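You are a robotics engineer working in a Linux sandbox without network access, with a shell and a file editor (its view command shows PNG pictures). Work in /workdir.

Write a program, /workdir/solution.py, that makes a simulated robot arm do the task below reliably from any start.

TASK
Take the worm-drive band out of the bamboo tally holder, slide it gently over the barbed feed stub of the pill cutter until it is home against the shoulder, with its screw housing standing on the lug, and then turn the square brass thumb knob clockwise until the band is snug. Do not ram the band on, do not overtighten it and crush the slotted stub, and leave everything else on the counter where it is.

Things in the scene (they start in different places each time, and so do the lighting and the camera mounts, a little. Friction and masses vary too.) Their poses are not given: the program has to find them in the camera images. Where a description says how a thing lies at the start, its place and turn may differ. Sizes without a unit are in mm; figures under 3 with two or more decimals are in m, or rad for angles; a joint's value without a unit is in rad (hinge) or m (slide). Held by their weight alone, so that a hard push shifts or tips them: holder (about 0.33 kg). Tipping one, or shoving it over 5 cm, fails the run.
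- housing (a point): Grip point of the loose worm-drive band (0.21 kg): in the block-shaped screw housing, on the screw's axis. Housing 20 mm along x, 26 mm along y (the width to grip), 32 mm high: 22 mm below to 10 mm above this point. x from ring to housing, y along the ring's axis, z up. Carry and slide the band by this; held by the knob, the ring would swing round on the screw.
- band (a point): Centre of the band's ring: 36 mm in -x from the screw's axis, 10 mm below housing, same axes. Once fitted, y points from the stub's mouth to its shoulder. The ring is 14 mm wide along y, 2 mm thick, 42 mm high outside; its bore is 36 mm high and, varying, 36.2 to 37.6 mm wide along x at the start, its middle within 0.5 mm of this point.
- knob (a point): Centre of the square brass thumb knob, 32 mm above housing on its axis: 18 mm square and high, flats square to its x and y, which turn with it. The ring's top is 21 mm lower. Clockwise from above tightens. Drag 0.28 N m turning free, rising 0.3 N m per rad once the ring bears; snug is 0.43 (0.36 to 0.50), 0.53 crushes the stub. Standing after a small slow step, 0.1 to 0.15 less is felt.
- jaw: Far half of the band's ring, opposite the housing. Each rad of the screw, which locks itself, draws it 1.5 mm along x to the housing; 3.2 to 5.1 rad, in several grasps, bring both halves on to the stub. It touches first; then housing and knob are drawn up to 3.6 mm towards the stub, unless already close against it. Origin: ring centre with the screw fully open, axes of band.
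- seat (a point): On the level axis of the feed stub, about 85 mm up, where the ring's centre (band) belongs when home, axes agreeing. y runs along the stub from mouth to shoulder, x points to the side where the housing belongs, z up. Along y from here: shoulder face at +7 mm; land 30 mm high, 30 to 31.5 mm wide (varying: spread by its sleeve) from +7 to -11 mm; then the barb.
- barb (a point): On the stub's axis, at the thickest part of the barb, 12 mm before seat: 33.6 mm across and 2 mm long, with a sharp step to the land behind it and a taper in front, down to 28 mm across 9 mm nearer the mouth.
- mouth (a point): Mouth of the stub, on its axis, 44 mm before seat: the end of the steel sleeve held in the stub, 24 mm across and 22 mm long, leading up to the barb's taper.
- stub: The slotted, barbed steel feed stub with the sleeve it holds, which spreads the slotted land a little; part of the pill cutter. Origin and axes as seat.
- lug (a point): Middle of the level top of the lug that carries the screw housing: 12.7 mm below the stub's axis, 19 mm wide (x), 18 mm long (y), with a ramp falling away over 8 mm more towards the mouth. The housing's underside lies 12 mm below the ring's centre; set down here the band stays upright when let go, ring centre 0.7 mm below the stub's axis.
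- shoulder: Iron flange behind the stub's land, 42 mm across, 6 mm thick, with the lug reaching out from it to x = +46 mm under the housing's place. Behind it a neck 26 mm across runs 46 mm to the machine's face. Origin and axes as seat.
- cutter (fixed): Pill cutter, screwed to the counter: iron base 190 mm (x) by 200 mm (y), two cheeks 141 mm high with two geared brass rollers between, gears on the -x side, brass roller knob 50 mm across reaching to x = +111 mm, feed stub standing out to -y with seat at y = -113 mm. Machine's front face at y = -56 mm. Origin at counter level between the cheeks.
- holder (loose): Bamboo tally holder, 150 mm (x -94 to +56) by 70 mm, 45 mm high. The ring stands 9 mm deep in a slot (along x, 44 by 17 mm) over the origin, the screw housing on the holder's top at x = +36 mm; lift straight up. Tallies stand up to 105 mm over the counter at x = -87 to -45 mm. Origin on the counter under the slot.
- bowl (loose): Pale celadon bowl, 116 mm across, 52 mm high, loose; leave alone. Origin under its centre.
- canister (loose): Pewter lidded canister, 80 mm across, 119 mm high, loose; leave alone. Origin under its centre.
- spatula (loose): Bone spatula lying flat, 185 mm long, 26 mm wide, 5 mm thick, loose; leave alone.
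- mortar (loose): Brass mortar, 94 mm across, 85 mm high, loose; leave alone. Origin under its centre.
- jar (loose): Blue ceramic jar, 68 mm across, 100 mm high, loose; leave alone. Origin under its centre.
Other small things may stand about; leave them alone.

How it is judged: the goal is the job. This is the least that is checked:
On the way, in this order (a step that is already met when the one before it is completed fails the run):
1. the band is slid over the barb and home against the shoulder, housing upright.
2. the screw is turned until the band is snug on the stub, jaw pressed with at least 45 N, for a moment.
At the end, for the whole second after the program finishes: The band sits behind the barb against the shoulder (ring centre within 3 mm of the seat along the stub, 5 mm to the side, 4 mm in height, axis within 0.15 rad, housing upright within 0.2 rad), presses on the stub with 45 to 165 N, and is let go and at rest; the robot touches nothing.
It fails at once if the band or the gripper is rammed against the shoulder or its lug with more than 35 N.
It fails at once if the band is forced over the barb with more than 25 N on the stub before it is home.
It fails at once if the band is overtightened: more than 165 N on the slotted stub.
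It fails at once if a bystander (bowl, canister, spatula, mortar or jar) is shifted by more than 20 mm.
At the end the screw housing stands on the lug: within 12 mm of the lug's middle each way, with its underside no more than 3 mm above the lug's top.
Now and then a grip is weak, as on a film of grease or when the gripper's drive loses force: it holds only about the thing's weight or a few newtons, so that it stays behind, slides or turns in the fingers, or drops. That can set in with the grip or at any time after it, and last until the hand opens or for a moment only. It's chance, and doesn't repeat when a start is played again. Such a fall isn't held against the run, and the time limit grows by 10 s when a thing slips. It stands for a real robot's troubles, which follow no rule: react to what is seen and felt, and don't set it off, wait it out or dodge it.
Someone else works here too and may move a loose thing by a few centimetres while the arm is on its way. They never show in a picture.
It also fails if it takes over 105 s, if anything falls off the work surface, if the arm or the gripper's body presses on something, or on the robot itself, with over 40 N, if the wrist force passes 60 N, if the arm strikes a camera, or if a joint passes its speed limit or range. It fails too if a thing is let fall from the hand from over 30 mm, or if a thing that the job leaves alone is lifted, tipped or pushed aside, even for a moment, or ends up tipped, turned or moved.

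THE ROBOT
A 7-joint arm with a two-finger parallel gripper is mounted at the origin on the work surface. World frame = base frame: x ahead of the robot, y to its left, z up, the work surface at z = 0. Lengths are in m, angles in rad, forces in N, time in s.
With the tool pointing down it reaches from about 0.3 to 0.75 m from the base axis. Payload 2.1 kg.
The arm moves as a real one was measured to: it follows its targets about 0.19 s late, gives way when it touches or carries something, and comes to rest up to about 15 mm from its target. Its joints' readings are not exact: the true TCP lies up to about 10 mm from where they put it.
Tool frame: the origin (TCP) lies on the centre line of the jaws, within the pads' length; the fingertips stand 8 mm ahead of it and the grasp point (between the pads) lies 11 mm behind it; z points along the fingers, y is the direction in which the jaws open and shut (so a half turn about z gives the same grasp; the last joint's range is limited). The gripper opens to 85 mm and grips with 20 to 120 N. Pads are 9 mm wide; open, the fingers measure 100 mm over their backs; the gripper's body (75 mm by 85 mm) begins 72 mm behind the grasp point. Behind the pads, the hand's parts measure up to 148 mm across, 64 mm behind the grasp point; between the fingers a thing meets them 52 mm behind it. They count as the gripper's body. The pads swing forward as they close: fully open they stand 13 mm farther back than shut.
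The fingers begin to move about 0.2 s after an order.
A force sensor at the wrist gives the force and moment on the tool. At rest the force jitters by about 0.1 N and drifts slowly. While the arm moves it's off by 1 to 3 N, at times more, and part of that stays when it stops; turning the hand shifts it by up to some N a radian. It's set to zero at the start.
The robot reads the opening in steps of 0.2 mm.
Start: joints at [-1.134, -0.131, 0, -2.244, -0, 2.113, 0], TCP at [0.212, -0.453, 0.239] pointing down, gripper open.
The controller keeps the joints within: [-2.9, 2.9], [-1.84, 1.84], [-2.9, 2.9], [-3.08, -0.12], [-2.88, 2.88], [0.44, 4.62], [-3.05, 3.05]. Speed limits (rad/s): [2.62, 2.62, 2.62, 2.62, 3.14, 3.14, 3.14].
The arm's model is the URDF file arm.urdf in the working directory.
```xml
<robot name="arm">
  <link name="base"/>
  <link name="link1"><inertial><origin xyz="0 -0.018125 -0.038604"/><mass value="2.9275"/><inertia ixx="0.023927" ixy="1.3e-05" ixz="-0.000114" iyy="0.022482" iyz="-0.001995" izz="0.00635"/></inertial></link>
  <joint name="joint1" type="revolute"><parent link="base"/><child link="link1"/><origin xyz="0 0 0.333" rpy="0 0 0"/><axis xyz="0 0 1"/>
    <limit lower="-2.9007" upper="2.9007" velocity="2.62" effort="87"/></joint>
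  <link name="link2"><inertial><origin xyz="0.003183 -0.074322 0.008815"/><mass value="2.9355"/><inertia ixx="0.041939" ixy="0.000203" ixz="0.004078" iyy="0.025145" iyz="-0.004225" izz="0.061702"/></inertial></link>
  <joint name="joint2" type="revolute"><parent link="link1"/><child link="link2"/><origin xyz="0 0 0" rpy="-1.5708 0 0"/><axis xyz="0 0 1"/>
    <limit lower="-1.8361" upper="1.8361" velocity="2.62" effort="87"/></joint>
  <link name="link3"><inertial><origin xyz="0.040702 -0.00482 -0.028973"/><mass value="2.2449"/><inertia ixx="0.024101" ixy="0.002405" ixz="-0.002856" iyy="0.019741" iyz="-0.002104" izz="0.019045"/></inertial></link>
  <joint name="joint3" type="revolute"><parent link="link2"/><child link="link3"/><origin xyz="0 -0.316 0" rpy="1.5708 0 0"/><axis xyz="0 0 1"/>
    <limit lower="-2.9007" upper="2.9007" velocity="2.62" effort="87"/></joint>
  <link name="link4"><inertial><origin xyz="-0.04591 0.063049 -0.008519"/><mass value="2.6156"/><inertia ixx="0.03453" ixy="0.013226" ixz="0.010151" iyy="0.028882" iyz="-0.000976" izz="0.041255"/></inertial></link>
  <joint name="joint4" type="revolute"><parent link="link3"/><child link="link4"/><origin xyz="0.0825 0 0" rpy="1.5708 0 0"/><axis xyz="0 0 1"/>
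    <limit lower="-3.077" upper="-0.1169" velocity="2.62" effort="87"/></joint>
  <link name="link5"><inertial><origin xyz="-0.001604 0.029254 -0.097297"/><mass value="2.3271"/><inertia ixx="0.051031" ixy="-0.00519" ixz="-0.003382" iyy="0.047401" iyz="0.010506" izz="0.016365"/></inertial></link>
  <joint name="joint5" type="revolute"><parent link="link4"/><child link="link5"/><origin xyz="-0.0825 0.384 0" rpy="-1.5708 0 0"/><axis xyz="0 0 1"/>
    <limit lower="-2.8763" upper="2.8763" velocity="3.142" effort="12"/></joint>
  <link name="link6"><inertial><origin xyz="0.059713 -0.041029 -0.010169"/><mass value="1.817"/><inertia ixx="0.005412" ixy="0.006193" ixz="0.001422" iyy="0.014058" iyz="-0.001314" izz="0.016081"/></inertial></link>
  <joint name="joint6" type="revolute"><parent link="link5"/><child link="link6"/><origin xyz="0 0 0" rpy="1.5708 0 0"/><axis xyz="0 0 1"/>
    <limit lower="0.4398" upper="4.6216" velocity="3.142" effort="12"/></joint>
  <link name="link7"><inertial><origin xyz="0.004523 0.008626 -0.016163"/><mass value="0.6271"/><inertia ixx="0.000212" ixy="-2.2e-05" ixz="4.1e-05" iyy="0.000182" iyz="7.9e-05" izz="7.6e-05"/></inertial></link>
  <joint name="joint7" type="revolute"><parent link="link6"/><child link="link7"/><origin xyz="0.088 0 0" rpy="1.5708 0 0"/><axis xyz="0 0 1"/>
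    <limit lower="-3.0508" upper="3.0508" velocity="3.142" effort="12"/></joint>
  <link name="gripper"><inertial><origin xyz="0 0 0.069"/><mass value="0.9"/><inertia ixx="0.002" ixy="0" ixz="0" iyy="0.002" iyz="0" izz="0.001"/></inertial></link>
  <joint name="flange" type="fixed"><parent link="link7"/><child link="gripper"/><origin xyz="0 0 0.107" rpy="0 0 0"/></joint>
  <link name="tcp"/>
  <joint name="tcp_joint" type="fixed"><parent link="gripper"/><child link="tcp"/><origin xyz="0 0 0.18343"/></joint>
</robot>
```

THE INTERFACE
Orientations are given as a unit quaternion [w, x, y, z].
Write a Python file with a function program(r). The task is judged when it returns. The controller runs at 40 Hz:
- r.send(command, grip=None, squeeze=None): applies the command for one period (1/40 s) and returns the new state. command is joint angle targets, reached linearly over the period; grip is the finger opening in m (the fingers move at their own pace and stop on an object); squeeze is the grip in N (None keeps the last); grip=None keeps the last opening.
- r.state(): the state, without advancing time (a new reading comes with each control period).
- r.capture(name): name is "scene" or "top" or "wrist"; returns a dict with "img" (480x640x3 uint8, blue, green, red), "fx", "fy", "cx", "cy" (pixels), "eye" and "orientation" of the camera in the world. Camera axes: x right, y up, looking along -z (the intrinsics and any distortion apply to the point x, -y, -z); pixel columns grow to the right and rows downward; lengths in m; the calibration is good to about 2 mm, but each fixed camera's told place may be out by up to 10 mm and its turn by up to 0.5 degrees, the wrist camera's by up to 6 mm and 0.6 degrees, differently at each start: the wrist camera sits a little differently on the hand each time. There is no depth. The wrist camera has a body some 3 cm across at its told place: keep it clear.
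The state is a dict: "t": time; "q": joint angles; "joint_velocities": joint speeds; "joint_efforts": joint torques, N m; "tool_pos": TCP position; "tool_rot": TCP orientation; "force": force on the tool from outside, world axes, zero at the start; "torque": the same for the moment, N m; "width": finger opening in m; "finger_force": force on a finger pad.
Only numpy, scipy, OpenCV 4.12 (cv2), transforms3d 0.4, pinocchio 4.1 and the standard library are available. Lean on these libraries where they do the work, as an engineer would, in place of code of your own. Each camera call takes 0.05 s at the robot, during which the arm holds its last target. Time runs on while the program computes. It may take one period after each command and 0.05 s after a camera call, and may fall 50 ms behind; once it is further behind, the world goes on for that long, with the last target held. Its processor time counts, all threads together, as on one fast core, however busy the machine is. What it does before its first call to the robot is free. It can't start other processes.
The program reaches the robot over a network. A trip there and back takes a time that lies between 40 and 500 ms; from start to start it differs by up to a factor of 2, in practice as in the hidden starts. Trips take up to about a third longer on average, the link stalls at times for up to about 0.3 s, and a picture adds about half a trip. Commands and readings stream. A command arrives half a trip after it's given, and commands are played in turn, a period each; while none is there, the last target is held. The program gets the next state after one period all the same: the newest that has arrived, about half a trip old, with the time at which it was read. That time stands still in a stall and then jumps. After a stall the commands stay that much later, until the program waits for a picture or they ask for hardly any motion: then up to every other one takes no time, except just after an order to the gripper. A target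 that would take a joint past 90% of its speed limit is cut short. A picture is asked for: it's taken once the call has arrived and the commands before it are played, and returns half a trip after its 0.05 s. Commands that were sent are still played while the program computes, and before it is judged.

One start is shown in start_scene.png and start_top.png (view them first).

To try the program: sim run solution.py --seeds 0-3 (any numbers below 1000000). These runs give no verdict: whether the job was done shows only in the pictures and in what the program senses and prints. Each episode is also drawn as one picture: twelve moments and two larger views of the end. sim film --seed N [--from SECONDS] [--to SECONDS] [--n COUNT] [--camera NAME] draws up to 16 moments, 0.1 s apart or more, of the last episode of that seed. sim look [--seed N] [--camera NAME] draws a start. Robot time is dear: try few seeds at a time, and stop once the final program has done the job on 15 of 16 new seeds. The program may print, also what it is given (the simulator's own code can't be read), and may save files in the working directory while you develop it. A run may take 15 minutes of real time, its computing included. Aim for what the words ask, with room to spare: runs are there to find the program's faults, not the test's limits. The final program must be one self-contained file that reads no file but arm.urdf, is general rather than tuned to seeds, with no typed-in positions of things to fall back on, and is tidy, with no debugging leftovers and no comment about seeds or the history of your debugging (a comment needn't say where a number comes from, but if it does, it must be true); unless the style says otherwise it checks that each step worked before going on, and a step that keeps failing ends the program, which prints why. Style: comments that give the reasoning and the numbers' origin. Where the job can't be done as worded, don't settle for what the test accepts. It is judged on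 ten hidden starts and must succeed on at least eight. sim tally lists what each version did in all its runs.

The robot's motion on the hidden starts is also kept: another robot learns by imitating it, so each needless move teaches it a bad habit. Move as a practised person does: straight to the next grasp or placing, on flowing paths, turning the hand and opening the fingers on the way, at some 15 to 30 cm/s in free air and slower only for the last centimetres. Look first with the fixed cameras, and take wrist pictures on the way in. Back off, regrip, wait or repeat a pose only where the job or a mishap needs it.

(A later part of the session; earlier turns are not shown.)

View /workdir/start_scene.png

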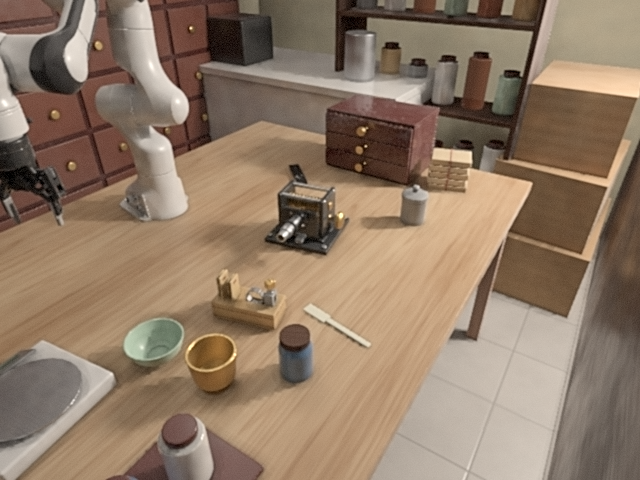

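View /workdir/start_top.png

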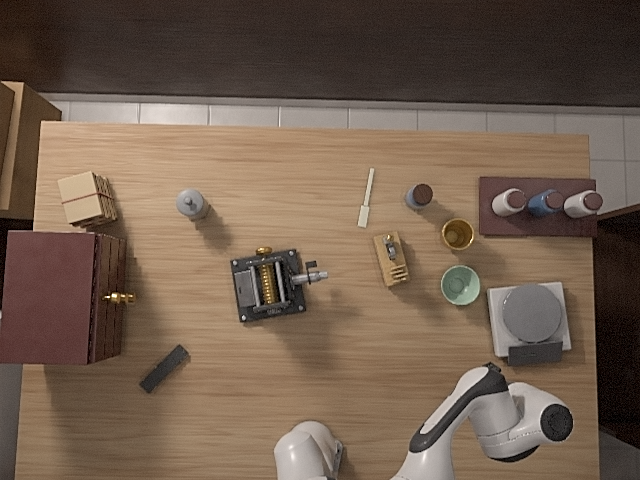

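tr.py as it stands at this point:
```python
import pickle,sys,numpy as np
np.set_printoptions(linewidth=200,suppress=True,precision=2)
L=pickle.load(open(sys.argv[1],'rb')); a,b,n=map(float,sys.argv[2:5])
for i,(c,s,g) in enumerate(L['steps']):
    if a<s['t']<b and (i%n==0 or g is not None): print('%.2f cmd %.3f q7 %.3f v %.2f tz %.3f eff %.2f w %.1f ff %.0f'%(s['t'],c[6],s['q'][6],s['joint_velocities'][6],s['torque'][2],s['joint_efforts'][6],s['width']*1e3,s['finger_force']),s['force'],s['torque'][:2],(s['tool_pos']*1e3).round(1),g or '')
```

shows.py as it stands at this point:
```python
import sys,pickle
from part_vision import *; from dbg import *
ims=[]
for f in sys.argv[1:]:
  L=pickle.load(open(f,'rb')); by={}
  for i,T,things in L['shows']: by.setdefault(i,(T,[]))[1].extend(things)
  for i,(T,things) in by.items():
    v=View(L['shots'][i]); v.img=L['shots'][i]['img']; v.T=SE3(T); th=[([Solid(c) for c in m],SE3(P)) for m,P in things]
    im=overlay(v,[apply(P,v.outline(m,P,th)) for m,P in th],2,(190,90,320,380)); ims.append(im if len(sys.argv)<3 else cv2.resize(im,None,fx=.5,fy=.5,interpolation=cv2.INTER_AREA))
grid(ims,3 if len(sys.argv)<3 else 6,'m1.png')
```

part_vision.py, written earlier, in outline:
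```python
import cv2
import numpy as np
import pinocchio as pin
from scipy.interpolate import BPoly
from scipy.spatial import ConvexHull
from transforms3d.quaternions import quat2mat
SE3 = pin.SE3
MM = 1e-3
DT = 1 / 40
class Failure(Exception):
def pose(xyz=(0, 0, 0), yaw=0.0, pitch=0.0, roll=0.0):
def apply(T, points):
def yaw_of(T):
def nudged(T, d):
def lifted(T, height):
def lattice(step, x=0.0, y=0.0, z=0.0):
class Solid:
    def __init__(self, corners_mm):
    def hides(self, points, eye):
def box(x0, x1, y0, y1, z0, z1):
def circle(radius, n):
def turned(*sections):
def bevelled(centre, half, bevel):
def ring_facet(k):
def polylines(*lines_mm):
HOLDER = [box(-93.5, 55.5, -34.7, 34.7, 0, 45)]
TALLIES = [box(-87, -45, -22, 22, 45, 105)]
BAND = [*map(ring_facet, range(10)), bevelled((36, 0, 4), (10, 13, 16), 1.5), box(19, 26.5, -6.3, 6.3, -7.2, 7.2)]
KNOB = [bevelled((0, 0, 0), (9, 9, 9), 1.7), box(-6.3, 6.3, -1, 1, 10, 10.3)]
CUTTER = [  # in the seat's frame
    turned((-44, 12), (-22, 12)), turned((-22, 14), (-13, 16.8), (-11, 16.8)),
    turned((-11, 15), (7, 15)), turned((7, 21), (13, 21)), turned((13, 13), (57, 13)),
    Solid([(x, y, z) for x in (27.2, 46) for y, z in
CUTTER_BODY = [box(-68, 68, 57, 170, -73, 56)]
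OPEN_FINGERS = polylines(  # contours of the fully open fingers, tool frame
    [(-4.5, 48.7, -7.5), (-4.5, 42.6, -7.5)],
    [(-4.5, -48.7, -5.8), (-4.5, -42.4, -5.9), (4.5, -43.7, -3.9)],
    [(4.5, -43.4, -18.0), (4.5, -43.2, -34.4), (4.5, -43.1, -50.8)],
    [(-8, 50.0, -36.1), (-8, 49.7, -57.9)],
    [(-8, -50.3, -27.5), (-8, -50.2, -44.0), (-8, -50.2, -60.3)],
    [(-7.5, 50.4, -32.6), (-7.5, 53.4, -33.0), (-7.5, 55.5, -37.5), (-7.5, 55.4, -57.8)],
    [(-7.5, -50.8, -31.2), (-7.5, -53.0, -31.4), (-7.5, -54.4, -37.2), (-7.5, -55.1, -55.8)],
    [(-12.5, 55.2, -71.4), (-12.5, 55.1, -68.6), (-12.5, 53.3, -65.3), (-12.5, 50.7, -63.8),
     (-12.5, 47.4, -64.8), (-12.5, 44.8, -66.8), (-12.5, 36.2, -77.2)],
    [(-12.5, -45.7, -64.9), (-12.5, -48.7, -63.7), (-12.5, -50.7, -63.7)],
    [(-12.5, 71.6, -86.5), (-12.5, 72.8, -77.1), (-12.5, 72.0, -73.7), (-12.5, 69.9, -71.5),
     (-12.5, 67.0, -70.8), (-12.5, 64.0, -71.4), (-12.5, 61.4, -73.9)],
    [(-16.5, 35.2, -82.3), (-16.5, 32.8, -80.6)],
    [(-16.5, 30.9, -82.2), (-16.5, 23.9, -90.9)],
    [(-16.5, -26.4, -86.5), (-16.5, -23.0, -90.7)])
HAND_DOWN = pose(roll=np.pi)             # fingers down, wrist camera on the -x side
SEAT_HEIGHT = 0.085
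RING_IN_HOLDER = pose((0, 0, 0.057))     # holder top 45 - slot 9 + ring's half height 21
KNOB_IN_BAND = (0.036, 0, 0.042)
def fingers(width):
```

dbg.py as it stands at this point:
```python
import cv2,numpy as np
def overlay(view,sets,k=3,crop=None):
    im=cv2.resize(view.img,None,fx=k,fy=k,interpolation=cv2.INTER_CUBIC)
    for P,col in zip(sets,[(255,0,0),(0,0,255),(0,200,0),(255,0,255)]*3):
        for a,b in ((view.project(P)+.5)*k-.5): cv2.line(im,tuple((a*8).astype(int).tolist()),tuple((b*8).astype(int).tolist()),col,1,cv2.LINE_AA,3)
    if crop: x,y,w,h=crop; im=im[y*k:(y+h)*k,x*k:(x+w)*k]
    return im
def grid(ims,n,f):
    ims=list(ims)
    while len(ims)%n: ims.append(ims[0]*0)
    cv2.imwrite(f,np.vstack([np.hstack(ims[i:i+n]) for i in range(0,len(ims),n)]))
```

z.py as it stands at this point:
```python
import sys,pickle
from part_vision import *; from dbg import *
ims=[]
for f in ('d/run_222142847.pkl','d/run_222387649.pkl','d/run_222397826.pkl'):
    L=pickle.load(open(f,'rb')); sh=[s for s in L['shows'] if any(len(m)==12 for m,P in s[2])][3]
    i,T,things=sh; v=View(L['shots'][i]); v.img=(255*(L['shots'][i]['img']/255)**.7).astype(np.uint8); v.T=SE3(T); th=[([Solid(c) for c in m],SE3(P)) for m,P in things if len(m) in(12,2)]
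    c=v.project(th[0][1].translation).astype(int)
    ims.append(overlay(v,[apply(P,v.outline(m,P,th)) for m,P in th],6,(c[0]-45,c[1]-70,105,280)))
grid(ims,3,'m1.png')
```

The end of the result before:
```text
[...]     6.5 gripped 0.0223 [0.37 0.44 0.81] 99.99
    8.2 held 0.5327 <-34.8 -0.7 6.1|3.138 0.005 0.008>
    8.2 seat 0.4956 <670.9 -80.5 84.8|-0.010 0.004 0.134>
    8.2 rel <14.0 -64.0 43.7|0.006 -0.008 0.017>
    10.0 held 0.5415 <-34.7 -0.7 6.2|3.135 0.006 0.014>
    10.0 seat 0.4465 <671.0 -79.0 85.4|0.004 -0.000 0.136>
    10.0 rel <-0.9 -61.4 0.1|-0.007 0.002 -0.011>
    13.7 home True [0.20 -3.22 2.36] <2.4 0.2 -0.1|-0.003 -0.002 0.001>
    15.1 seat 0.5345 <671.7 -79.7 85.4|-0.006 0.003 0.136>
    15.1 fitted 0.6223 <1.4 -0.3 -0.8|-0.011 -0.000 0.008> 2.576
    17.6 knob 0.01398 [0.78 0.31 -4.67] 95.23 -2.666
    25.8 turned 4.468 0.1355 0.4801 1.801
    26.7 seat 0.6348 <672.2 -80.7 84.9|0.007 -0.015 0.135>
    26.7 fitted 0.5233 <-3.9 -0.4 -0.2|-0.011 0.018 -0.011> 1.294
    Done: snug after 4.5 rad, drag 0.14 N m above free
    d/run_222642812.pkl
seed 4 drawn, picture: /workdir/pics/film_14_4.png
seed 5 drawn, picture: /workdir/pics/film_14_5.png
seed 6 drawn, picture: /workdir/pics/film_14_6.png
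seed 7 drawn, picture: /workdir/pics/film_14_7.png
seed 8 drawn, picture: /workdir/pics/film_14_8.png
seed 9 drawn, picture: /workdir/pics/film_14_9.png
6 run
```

```bash
cd /workdir; python3 tr.py d/run_222611749.pkl 12.2 18.6 4 | cut -d' ' -f1,8-9,16-; python3 shows.py d/run_222613667.pkl; python3 tr.py d/run_222613667.pkl 18.8 31.8 16| cut -d' ' -f1,4-9,16-
```

View /workdir/m1.png

```text
12.30 tz 0.014 [ 0.67 -1.29 -1.47] [-0.19 -0.01] [550.9 141.5  91.9] 
12.41 tz 0.015 [ 1.06 -1.24 -1.35] [-0.15 -0.02] [551.8 143.7  93. ] 
12.51 tz 0.015 [ 1.17 -3.82 -1.55] [-1.1   0.06] [552.6 146.   93.9] 
12.60 tz 0.041 [ 0.39 -4.13 -0.26] [-1.11  0.18] [552.5 146.1  93.9] 
12.70 tz 0.046 [ 0.13 -5.57  0.3 ] [-1.54  0.23] [552.5 146.2  93.9] 
12.80 tz 0.062 [ 0.   -7.07  0.38] [-1.93  0.31] [552.6 146.3  93.9] 
12.89 tz 0.081 [-0.24 -7.96  0.69] [-2.3   0.36] [552.6 146.5  93.9] 
13.01 tz 0.090 [-0.54 -9.44  1.3 ] [-2.7   0.47] [552.7 146.6  94. ] 
13.08 tz 0.100 [-0.75 -9.58  1.19] [-2.8  0.5] [552.7 146.6  94. ] 
13.21 tz 0.106 [ -0.64 -10.09   1.43] [-2.96  0.51] [552.8 146.7  94. ] 
13.30 tz 0.098 [-0.71 -9.71  1.28] [-2.8   0.48] [552.8 146.7  94. ] 
13.40 tz 0.037 [ 0.31 -1.78 -0.67] [-0.37  0.12] [552.9 146.   94. ] 
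13.51 tz 0.003 [ 1.15 -0.16 -2.13] [ 0.04 -0.09] [553.  144.3  93.8] 
13.61 tz 0.020 [ 1.22 -0.04 -2.51] [ 0.02 -0.09] [552.5 141.3  93.1] 
14.10 tz 0.007 [ 1.17 -0.29 -2.16] [ 0.02 -0.09] [551.  134.2  92.5] 
14.22 tz 0.016 [ 1.18 -0.47 -2.17] [-0.02 -0.09] [551.1 134.2  92.5] 
14.32 tz 0.011 [ 1.38 -0.43 -2.3 ] [-0.01 -0.08] [551.1 134.2  92.5] 
14.41 tz 0.018 [ 1.6  -0.67 -2.16] [-0.02 -0.08] [551.2 134.3  92.6] 
14.52 tz 0.005 [ 1.04 -1.05 -1.78] [-0.04 -0.06] [551.  135.6  92.8] 
14.62 tz 0.007 [ 1.23 -0.47 -1.66] [-0.   -0.07] [551.2 138.6  93.1] 
14.71 tz 0.010 [ 0.9  -0.38 -2.36] [-0.01 -0.06] [551.1 141.5  93.3] 
14.82 tz 0.004 [ 1.   -0.91 -2.33] [-0.02 -0.03] [551.2 144.8  93.7] 
14.92 tz 0.049 [ 0.02 -3.57 -0.7 ] [-0.81  0.37] [551.9 146.4  94. ] 
15.02 tz 0.041 [ 0.42 -4.6  -1.54] [-1.16  0.14] [552.  146.3  94. ] 
15.12 tz 0.049 [ 0.37 -5.68 -1.05] [-1.56  0.17] [552.  146.5  94. ] 
15.22 tz 0.052 [-0.02 -6.97 -0.65] [-1.95  0.29] [552.1 146.6  94. ] 
15.32 tz 0.079 [-0.25 -8.44 -0.29] [-2.38  0.38] [552.2 146.7  94.1] 
15.43 tz 0.093 [-0.68 -9.47  0.62] [-2.75  0.47] [552.2 146.8  94.1] 
15.52 tz 0.103 [ -1.02 -10.68   0.92] [-3.07  0.55] [552.3 146.9  94.1] 
15.62 tz 0.114 [ -1.02 -10.45   0.76] [-3.04  0.55] [552.3 146.9  94.1] 
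15.72 tz 0.110 [ -0.81 -10.28   0.74] [-2.93  0.52] [552.3 146.9  94.1] 
15.80 tz 0.028 [ 0.9  -1.28 -0.67] [-0.23  0.02] [552.5 146.1  94.1] 
15.88 tz 0.005 [ 1.31 -0.61 -1.77] [ 0.02 -0.09] [552.5 144.9  94. ] 
15.98 tz 0.009 [ 1.01 -0.48 -2.48] [ 0.02 -0.09] [552.1 142.2  93.4] 
16.58 tz 0.013 [ 1.09 -0.72 -2.33] [ 0.   -0.08] [550.5 134.4  92.5] 
16.68 tz 0.007 [ 1.12 -0.45 -2.12] [ 0.01 -0.07] [550.5 134.4  92.5] 
16.77 tz 0.007 [ 1.33 -0.51 -2.33] [ 0.   -0.07] [550.5 134.4  92.6] 
16.88 tz 0.000 [ 0.87 -0.58 -2.17] [-0.03 -0.07] [550.9 134.6  93. ] 
16.98 tz -0.001 [ 0.91 -1.12 -1.81] [-0.05 -0.03] [551.3 136.3  93.7] 
17.07 tz 0.013 [ 1.36 -0.43 -1.89] [-0.   -0.06] [551.4 139.5  93.9] 
17.18 tz 0.008 [ 0.77 -0.65 -2.27] [-0.02 -0.03] [551.2 142.9  94.2] 
17.26 tz 0.015 [ 1.23 -0.72 -2.13] [-0.01 -0.04] [551.8 145.5  94.7] 
17.38 tz 0.018 [ 1.22 -0.59 -1.78] [-0.   -0.06] [553. 149.  95.] 
17.48 tz 0.001 [ 1.48 -0.69 -2.24] [-0.   -0.07] [553.7 151.6  94.9] 
17.57 tz 0.015 [ 0.83 -0.64 -0.98] [-0.08 -0.  ] [553.9 153.8  94.6] 
17.68 tz 0.012 [ 1.56 -0.77 -1.47] [-0.04 -0.05] [554.6 156.9  94.7] 
17.77 tz 0.015 [ 1.57 -0.82 -1.38] [-0.04 -0.04] [555.3 159.5  94.7] 
17.88 tz 0.018 [ 0.76 -0.83 -1.1 ] [-0.09 -0.03] [556.1 162.6  94.7] 
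17.98 tz 0.008 [ 1.25 -0.71 -0.68] [-0.07 -0.03] [557.  165.6  94.7] 
18.08 tz 0.007 [ 1.36 -0.83 -0.5 ] [-0.09 -0.02] [557.5 167.4  94.8] 
18.18 tz 0.015 [ 1.04 -0.77 -0.85] [-0.01 -0.02] [557.7 167.8  94.8] 
18.24 tz 0.011 [ 1.28 -0.99 -0.87] [-0.1  -0.03] [557.6 167.8  94.8] 
18.38 tz 0.116 [ 1.19 -3.56 -0.41] [-1.02 -0.05] [557.4 168.7  94.8] 
18.46 tz 0.166 [ 0.78 -5.13  0.51] [-1.48  0.07] [557.3 168.9  94.8] 
18.56 tz 0.135 [ 0.82 -5.16  0.59] [-1.41  0.1 ] [557.3 168.9  94.8] 
18.58 tz 0.163 [ 0.98 -5.19  0.68] [-1.43  0.08] [557.3 168.9  94.8] 0.046
19.22 q7 -2.141 v 0.00 tz -0.095 [-0.77 -3.08  0.55] [-0.23  0.09] [679.6 155.4 121. ] 
19.59 q7 -2.053 v 0.86 tz 0.197 [ -2.72 -10.67   4.1 ] [-2.46  0.68] [679.5 156.  121. ] 
20.01 q7 -1.478 v 1.50 tz 0.190 [ -3.34 -10.59   4.67] [-2.51  0.6 ] [679.6 155.8 121. ] 
20.42 q7 -0.872 v 1.18 tz 0.185 [-3.35 -9.53  4.03] [-2.52  0.55] [679.6 155.6 121.1] 
20.82 q7 -0.410 v 1.45 tz 0.225 [-3.94 -9.28  4.13] [-2.52  0.46] [679.6 155.5 121.1] 
21.21 q7 0.171 v 1.50 tz 0.285 [-5.61 -8.01  4.3 ] [-2.75  1.19] [679.2 155.3 121.2] 
21.62 q7 0.504 v -0.00 tz 0.270 [-5.14 -7.4   5.06] [-2.59  1.23] [678.5 155.2 121.1] 
22.01 q7 0.564 v 0.12 tz 0.297 [-5.02 -7.    4.96] [-2.5   1.26] [678.4 155.2 121.1] 
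22.42 q7 0.657 v 0.21 tz 0.297 [-5.01 -6.92  4.71] [-2.38  1.3 ] [678.2 155.2 121.1] 
22.78 q7 0.741 v 0.22 tz 0.288 [-4.72 -6.55  5.2 ] [-2.32  1.32] [678.1 155.1 121.1] 
23.22 q7 0.836 v 0.23 tz 0.309 [-4.74 -6.77  5.25] [-2.31  1.35] [677.9 155.1 121.1] 
23.62 q7 0.925 v 0.22 tz 0.298 [-4.45 -6.69  4.94] [-2.29  1.35] [677.8 155.2 121.1] 
24.01 q7 1.014 v 0.23 tz 0.315 [-3.99 -6.18  4.97] [-2.26  1.37] [677.7 155.2 121.1] 
24.39 q7 1.100 v 0.23 tz 0.311 [-4.04 -6.58  5.36] [-2.24  1.37] [677.5 155.2 121.1] 
24.82 q7 1.194 v 0.22 tz 0.318 [-4.27 -6.73  5.53] [-2.21  1.41] [677.4 155.3 121.1] 
25.22 q7 1.285 v 0.22 tz 0.323 [-3.89 -6.19  5.1 ] [-2.17  1.4 ] [677.3 155.3 121.1] 
25.62 q7 1.376 v 0.23 tz 0.321 [-4.01 -6.57  5.14] [-2.13  1.4 ] [677.2 155.5 121.1] 
26.01 q7 1.464 v 0.23 tz 0.329 [-3.78 -6.55  5.14] [-2.13  1.41] [677.1 155.6 121.1] 
26.42 q7 1.547 v 0.15 tz 0.326 [-3.47 -6.3   4.9 ] [-2.1  1.4] [677.  155.8 121.1] 
26.79 q7 1.630 v 0.21 tz 0.312 [-3.51 -6.19  5.28] [-2.04  1.39] [676.9 156.  121.1] 
27.22 q7 1.721 v 0.22 tz 0.308 [-3.44 -6.66  4.72] [-2.03  1.38] [676.8 156.2 121.1] 
27.60 q7 1.804 v 0.21 tz 0.306 [-2.98 -6.3   4.36] [-2.01  1.34] [676.7 156.3 121.1] 
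28.01 q7 1.892 v 0.22 tz 0.315 [-2.69 -6.48  4.24] [-1.98  1.3 ] [676.7 156.5 121.1] 
28.42 q7 1.981 v 0.21 tz 0.303 [-2.18 -6.25  4.53] [-1.93  1.1 ] [676.6 156.7 121.1] 
28.80 q7 2.064 v 0.23 tz 0.311 [-1.63 -6.3   4.65] [-1.9   0.95] [676.6 156.8 121.1] 
29.18 q7 2.147 v 0.21 tz 0.307 [-1.36 -6.53  4.39] [-1.86  0.85] [676.6 156.8 121.2] 
29.61 q7 2.239 v 0.22 tz 0.306 [-0.57 -6.43  4.37] [-1.83  0.72] [676.6 156.9 121.2] 
30.01 q7 2.324 v 0.21 tz 0.335 [ 0.05 -6.44  4.21] [-1.82  0.53] [676.7 156.9 121.3] 
30.41 q7 2.408 v 0.20 tz 0.388 [ 1.13 -6.67  2.85] [-1.81  0.1 ] [676.7 156.9 121.3] 
30.82 q7 2.491 v 0.20 tz 0.464 [-0.63 -7.08  3.92] [-1.97  0.58] [676.7 156.9 121.4] 
31.06 q7 2.510 v 0.02 tz 0.490 [-0.39 -7.29  4.07] [-2.    0.51] [676.7 156.9 121.4] 0.046
31.22 q7 2.512 v 0.00 tz 0.477 [-0.44 -7.21  3.77] [-1.99  0.5 ] [676.7 156.9 121.4] 
31.62 q7 2.514 v 0.02 tz -0.011 [ 0.7  -1.35  0.21] [-0.1  -0.07] [676.6 155.  121.1]
```

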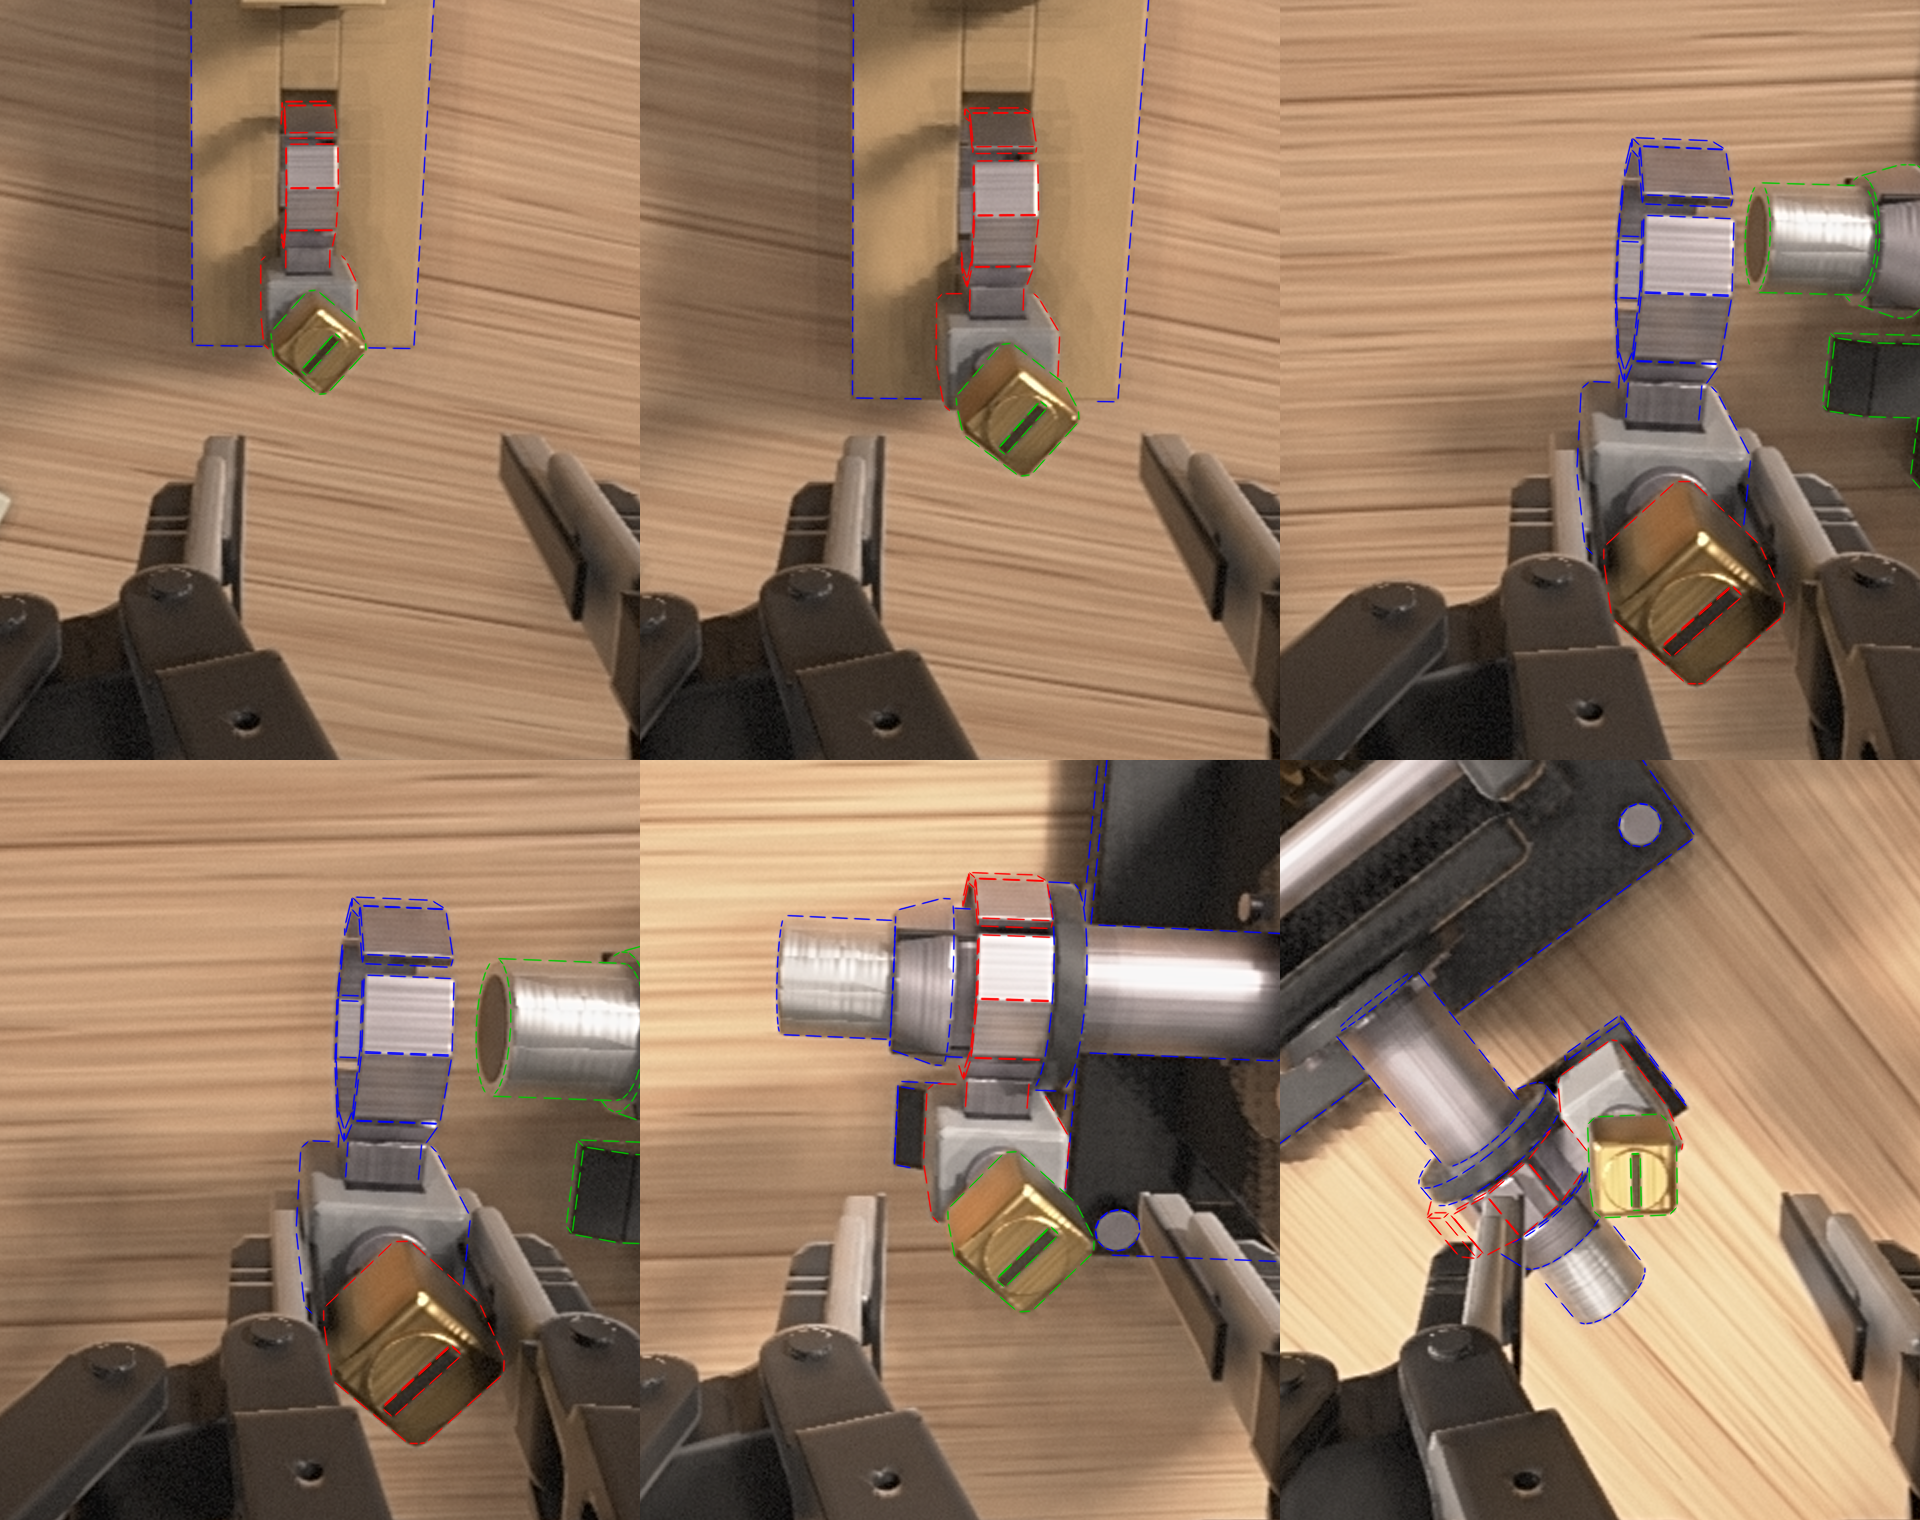

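```bash
cd /workdir; cat > z.py <<'E'
import sys,pickle,glob
from part_vision import *; from dbg import *
ims=[]
for f in ('d/run_222613667.pkl','d/run_222611749.pkl','d/run_222638117.pkl'):
    L=pickle.load(open(f,'rb')); i,T,things=L['shows'][-1]; v=View(L['shots'][i]); v.img=(255*(L['shots'][i]['img']/255)**.7).astype(np.uint8); v.T=SE3(T)
    c=v.project(SE3(things[0][1]).translation).astype(int)
    ims.append(overlay(v,[],5,(c[0]-50,c[1]-70,125,130)))
grid(ims,3,'m1.png')
import re
txt=open('runs.log').read()
for blk in txt.split('seed ')[1:]:
    m=re.search(r'home True \[(.*)\] <(.*)\|',blk); f=re.search(r'd/run_\d+.pkl',blk)
    if not m: continue
    L=pickle.load(open(f[0],'rb')); hz=float(m[2].split()[2]); out=[]
    sh=[s for s in L['shows'] if len(s[2])==2 and len(s[2][0][0])==12 and L['shots'][s[0]]['state']['width']<.03]
    i,T,th=sh[-1]; v=View(L['shots'][i]); hand=v.T*SE3(pickle.load(open('d/c2.pkl','rb'))[1]).inverse(); v.T=SE3(T); B=SE3(th[0][1]); a=yaw_of(B.inverse()*SE3(th[1][1]))
    for dz in (3,0,-3,-6):
        ray=(B.translation-v.T.translation); T0=pose(ray/ray[2]*dz*1e-3)*B
        for _ in range(2): T0,q=v.fit(v.outline(band_with_knob(a),T0,[(fingers(.022),hand)]),T0,[.0015,.0007,.003,.01,.02,.02],(4,3,2.5))
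        out.append('%.1f(%.2f)'%((T0.translation-B.translation)[2]*1e3+hz,q))
    print(blk[:2],'Fz',m[1].split()[2],'z',hz,out)
E
python3 z.py
```

View /workdir/m1.png

```text
1: Fz 1.60 z -0.0 ['0.8(0.61)', '0.8(0.62)', '0.5(0.65)', '-0.5(0.65)']
2: Fz 1.12 z 0.7 ['1.1(0.69)', '1.1(0.69)', '1.1(0.70)', '-0.8(0.58)']
3: Fz 0.44 z -0.8 ['1.5(0.64)', '1.5(0.64)', '1.5(0.64)', '-6.0(0.47)']
4: Fz 1.80 z 2.7 ['0.9(0.61)', '0.9(0.60)', '0.9(0.60)', '0.9(0.62)']
5: Fz 1.38 z 1.8 ['0.6(0.65)', '0.5(0.67)', '0.5(0.67)', '-4.7(0.55)']
6: Fz 0.51 z 0.3 ['0.2(0.68)', '0.2(0.67)', '0.2(0.69)', '-1.3(0.64)']
7: Fz 0.29 z 0.6 ['0.6(0.66)', '0.6(0.66)', '0.6(0.66)', '-1.8(0.62)']
8: Fz 1.25 z 0.7 ['0.8(0.67)', '0.8(0.66)', '0.8(0.67)', '0.8(0.67)']
9: Fz 2.36 z -0.1 ['-0.1(0.60)', '-0.1(0.60)', '-0.1(0.60)', '-4.7(0.46)']
```

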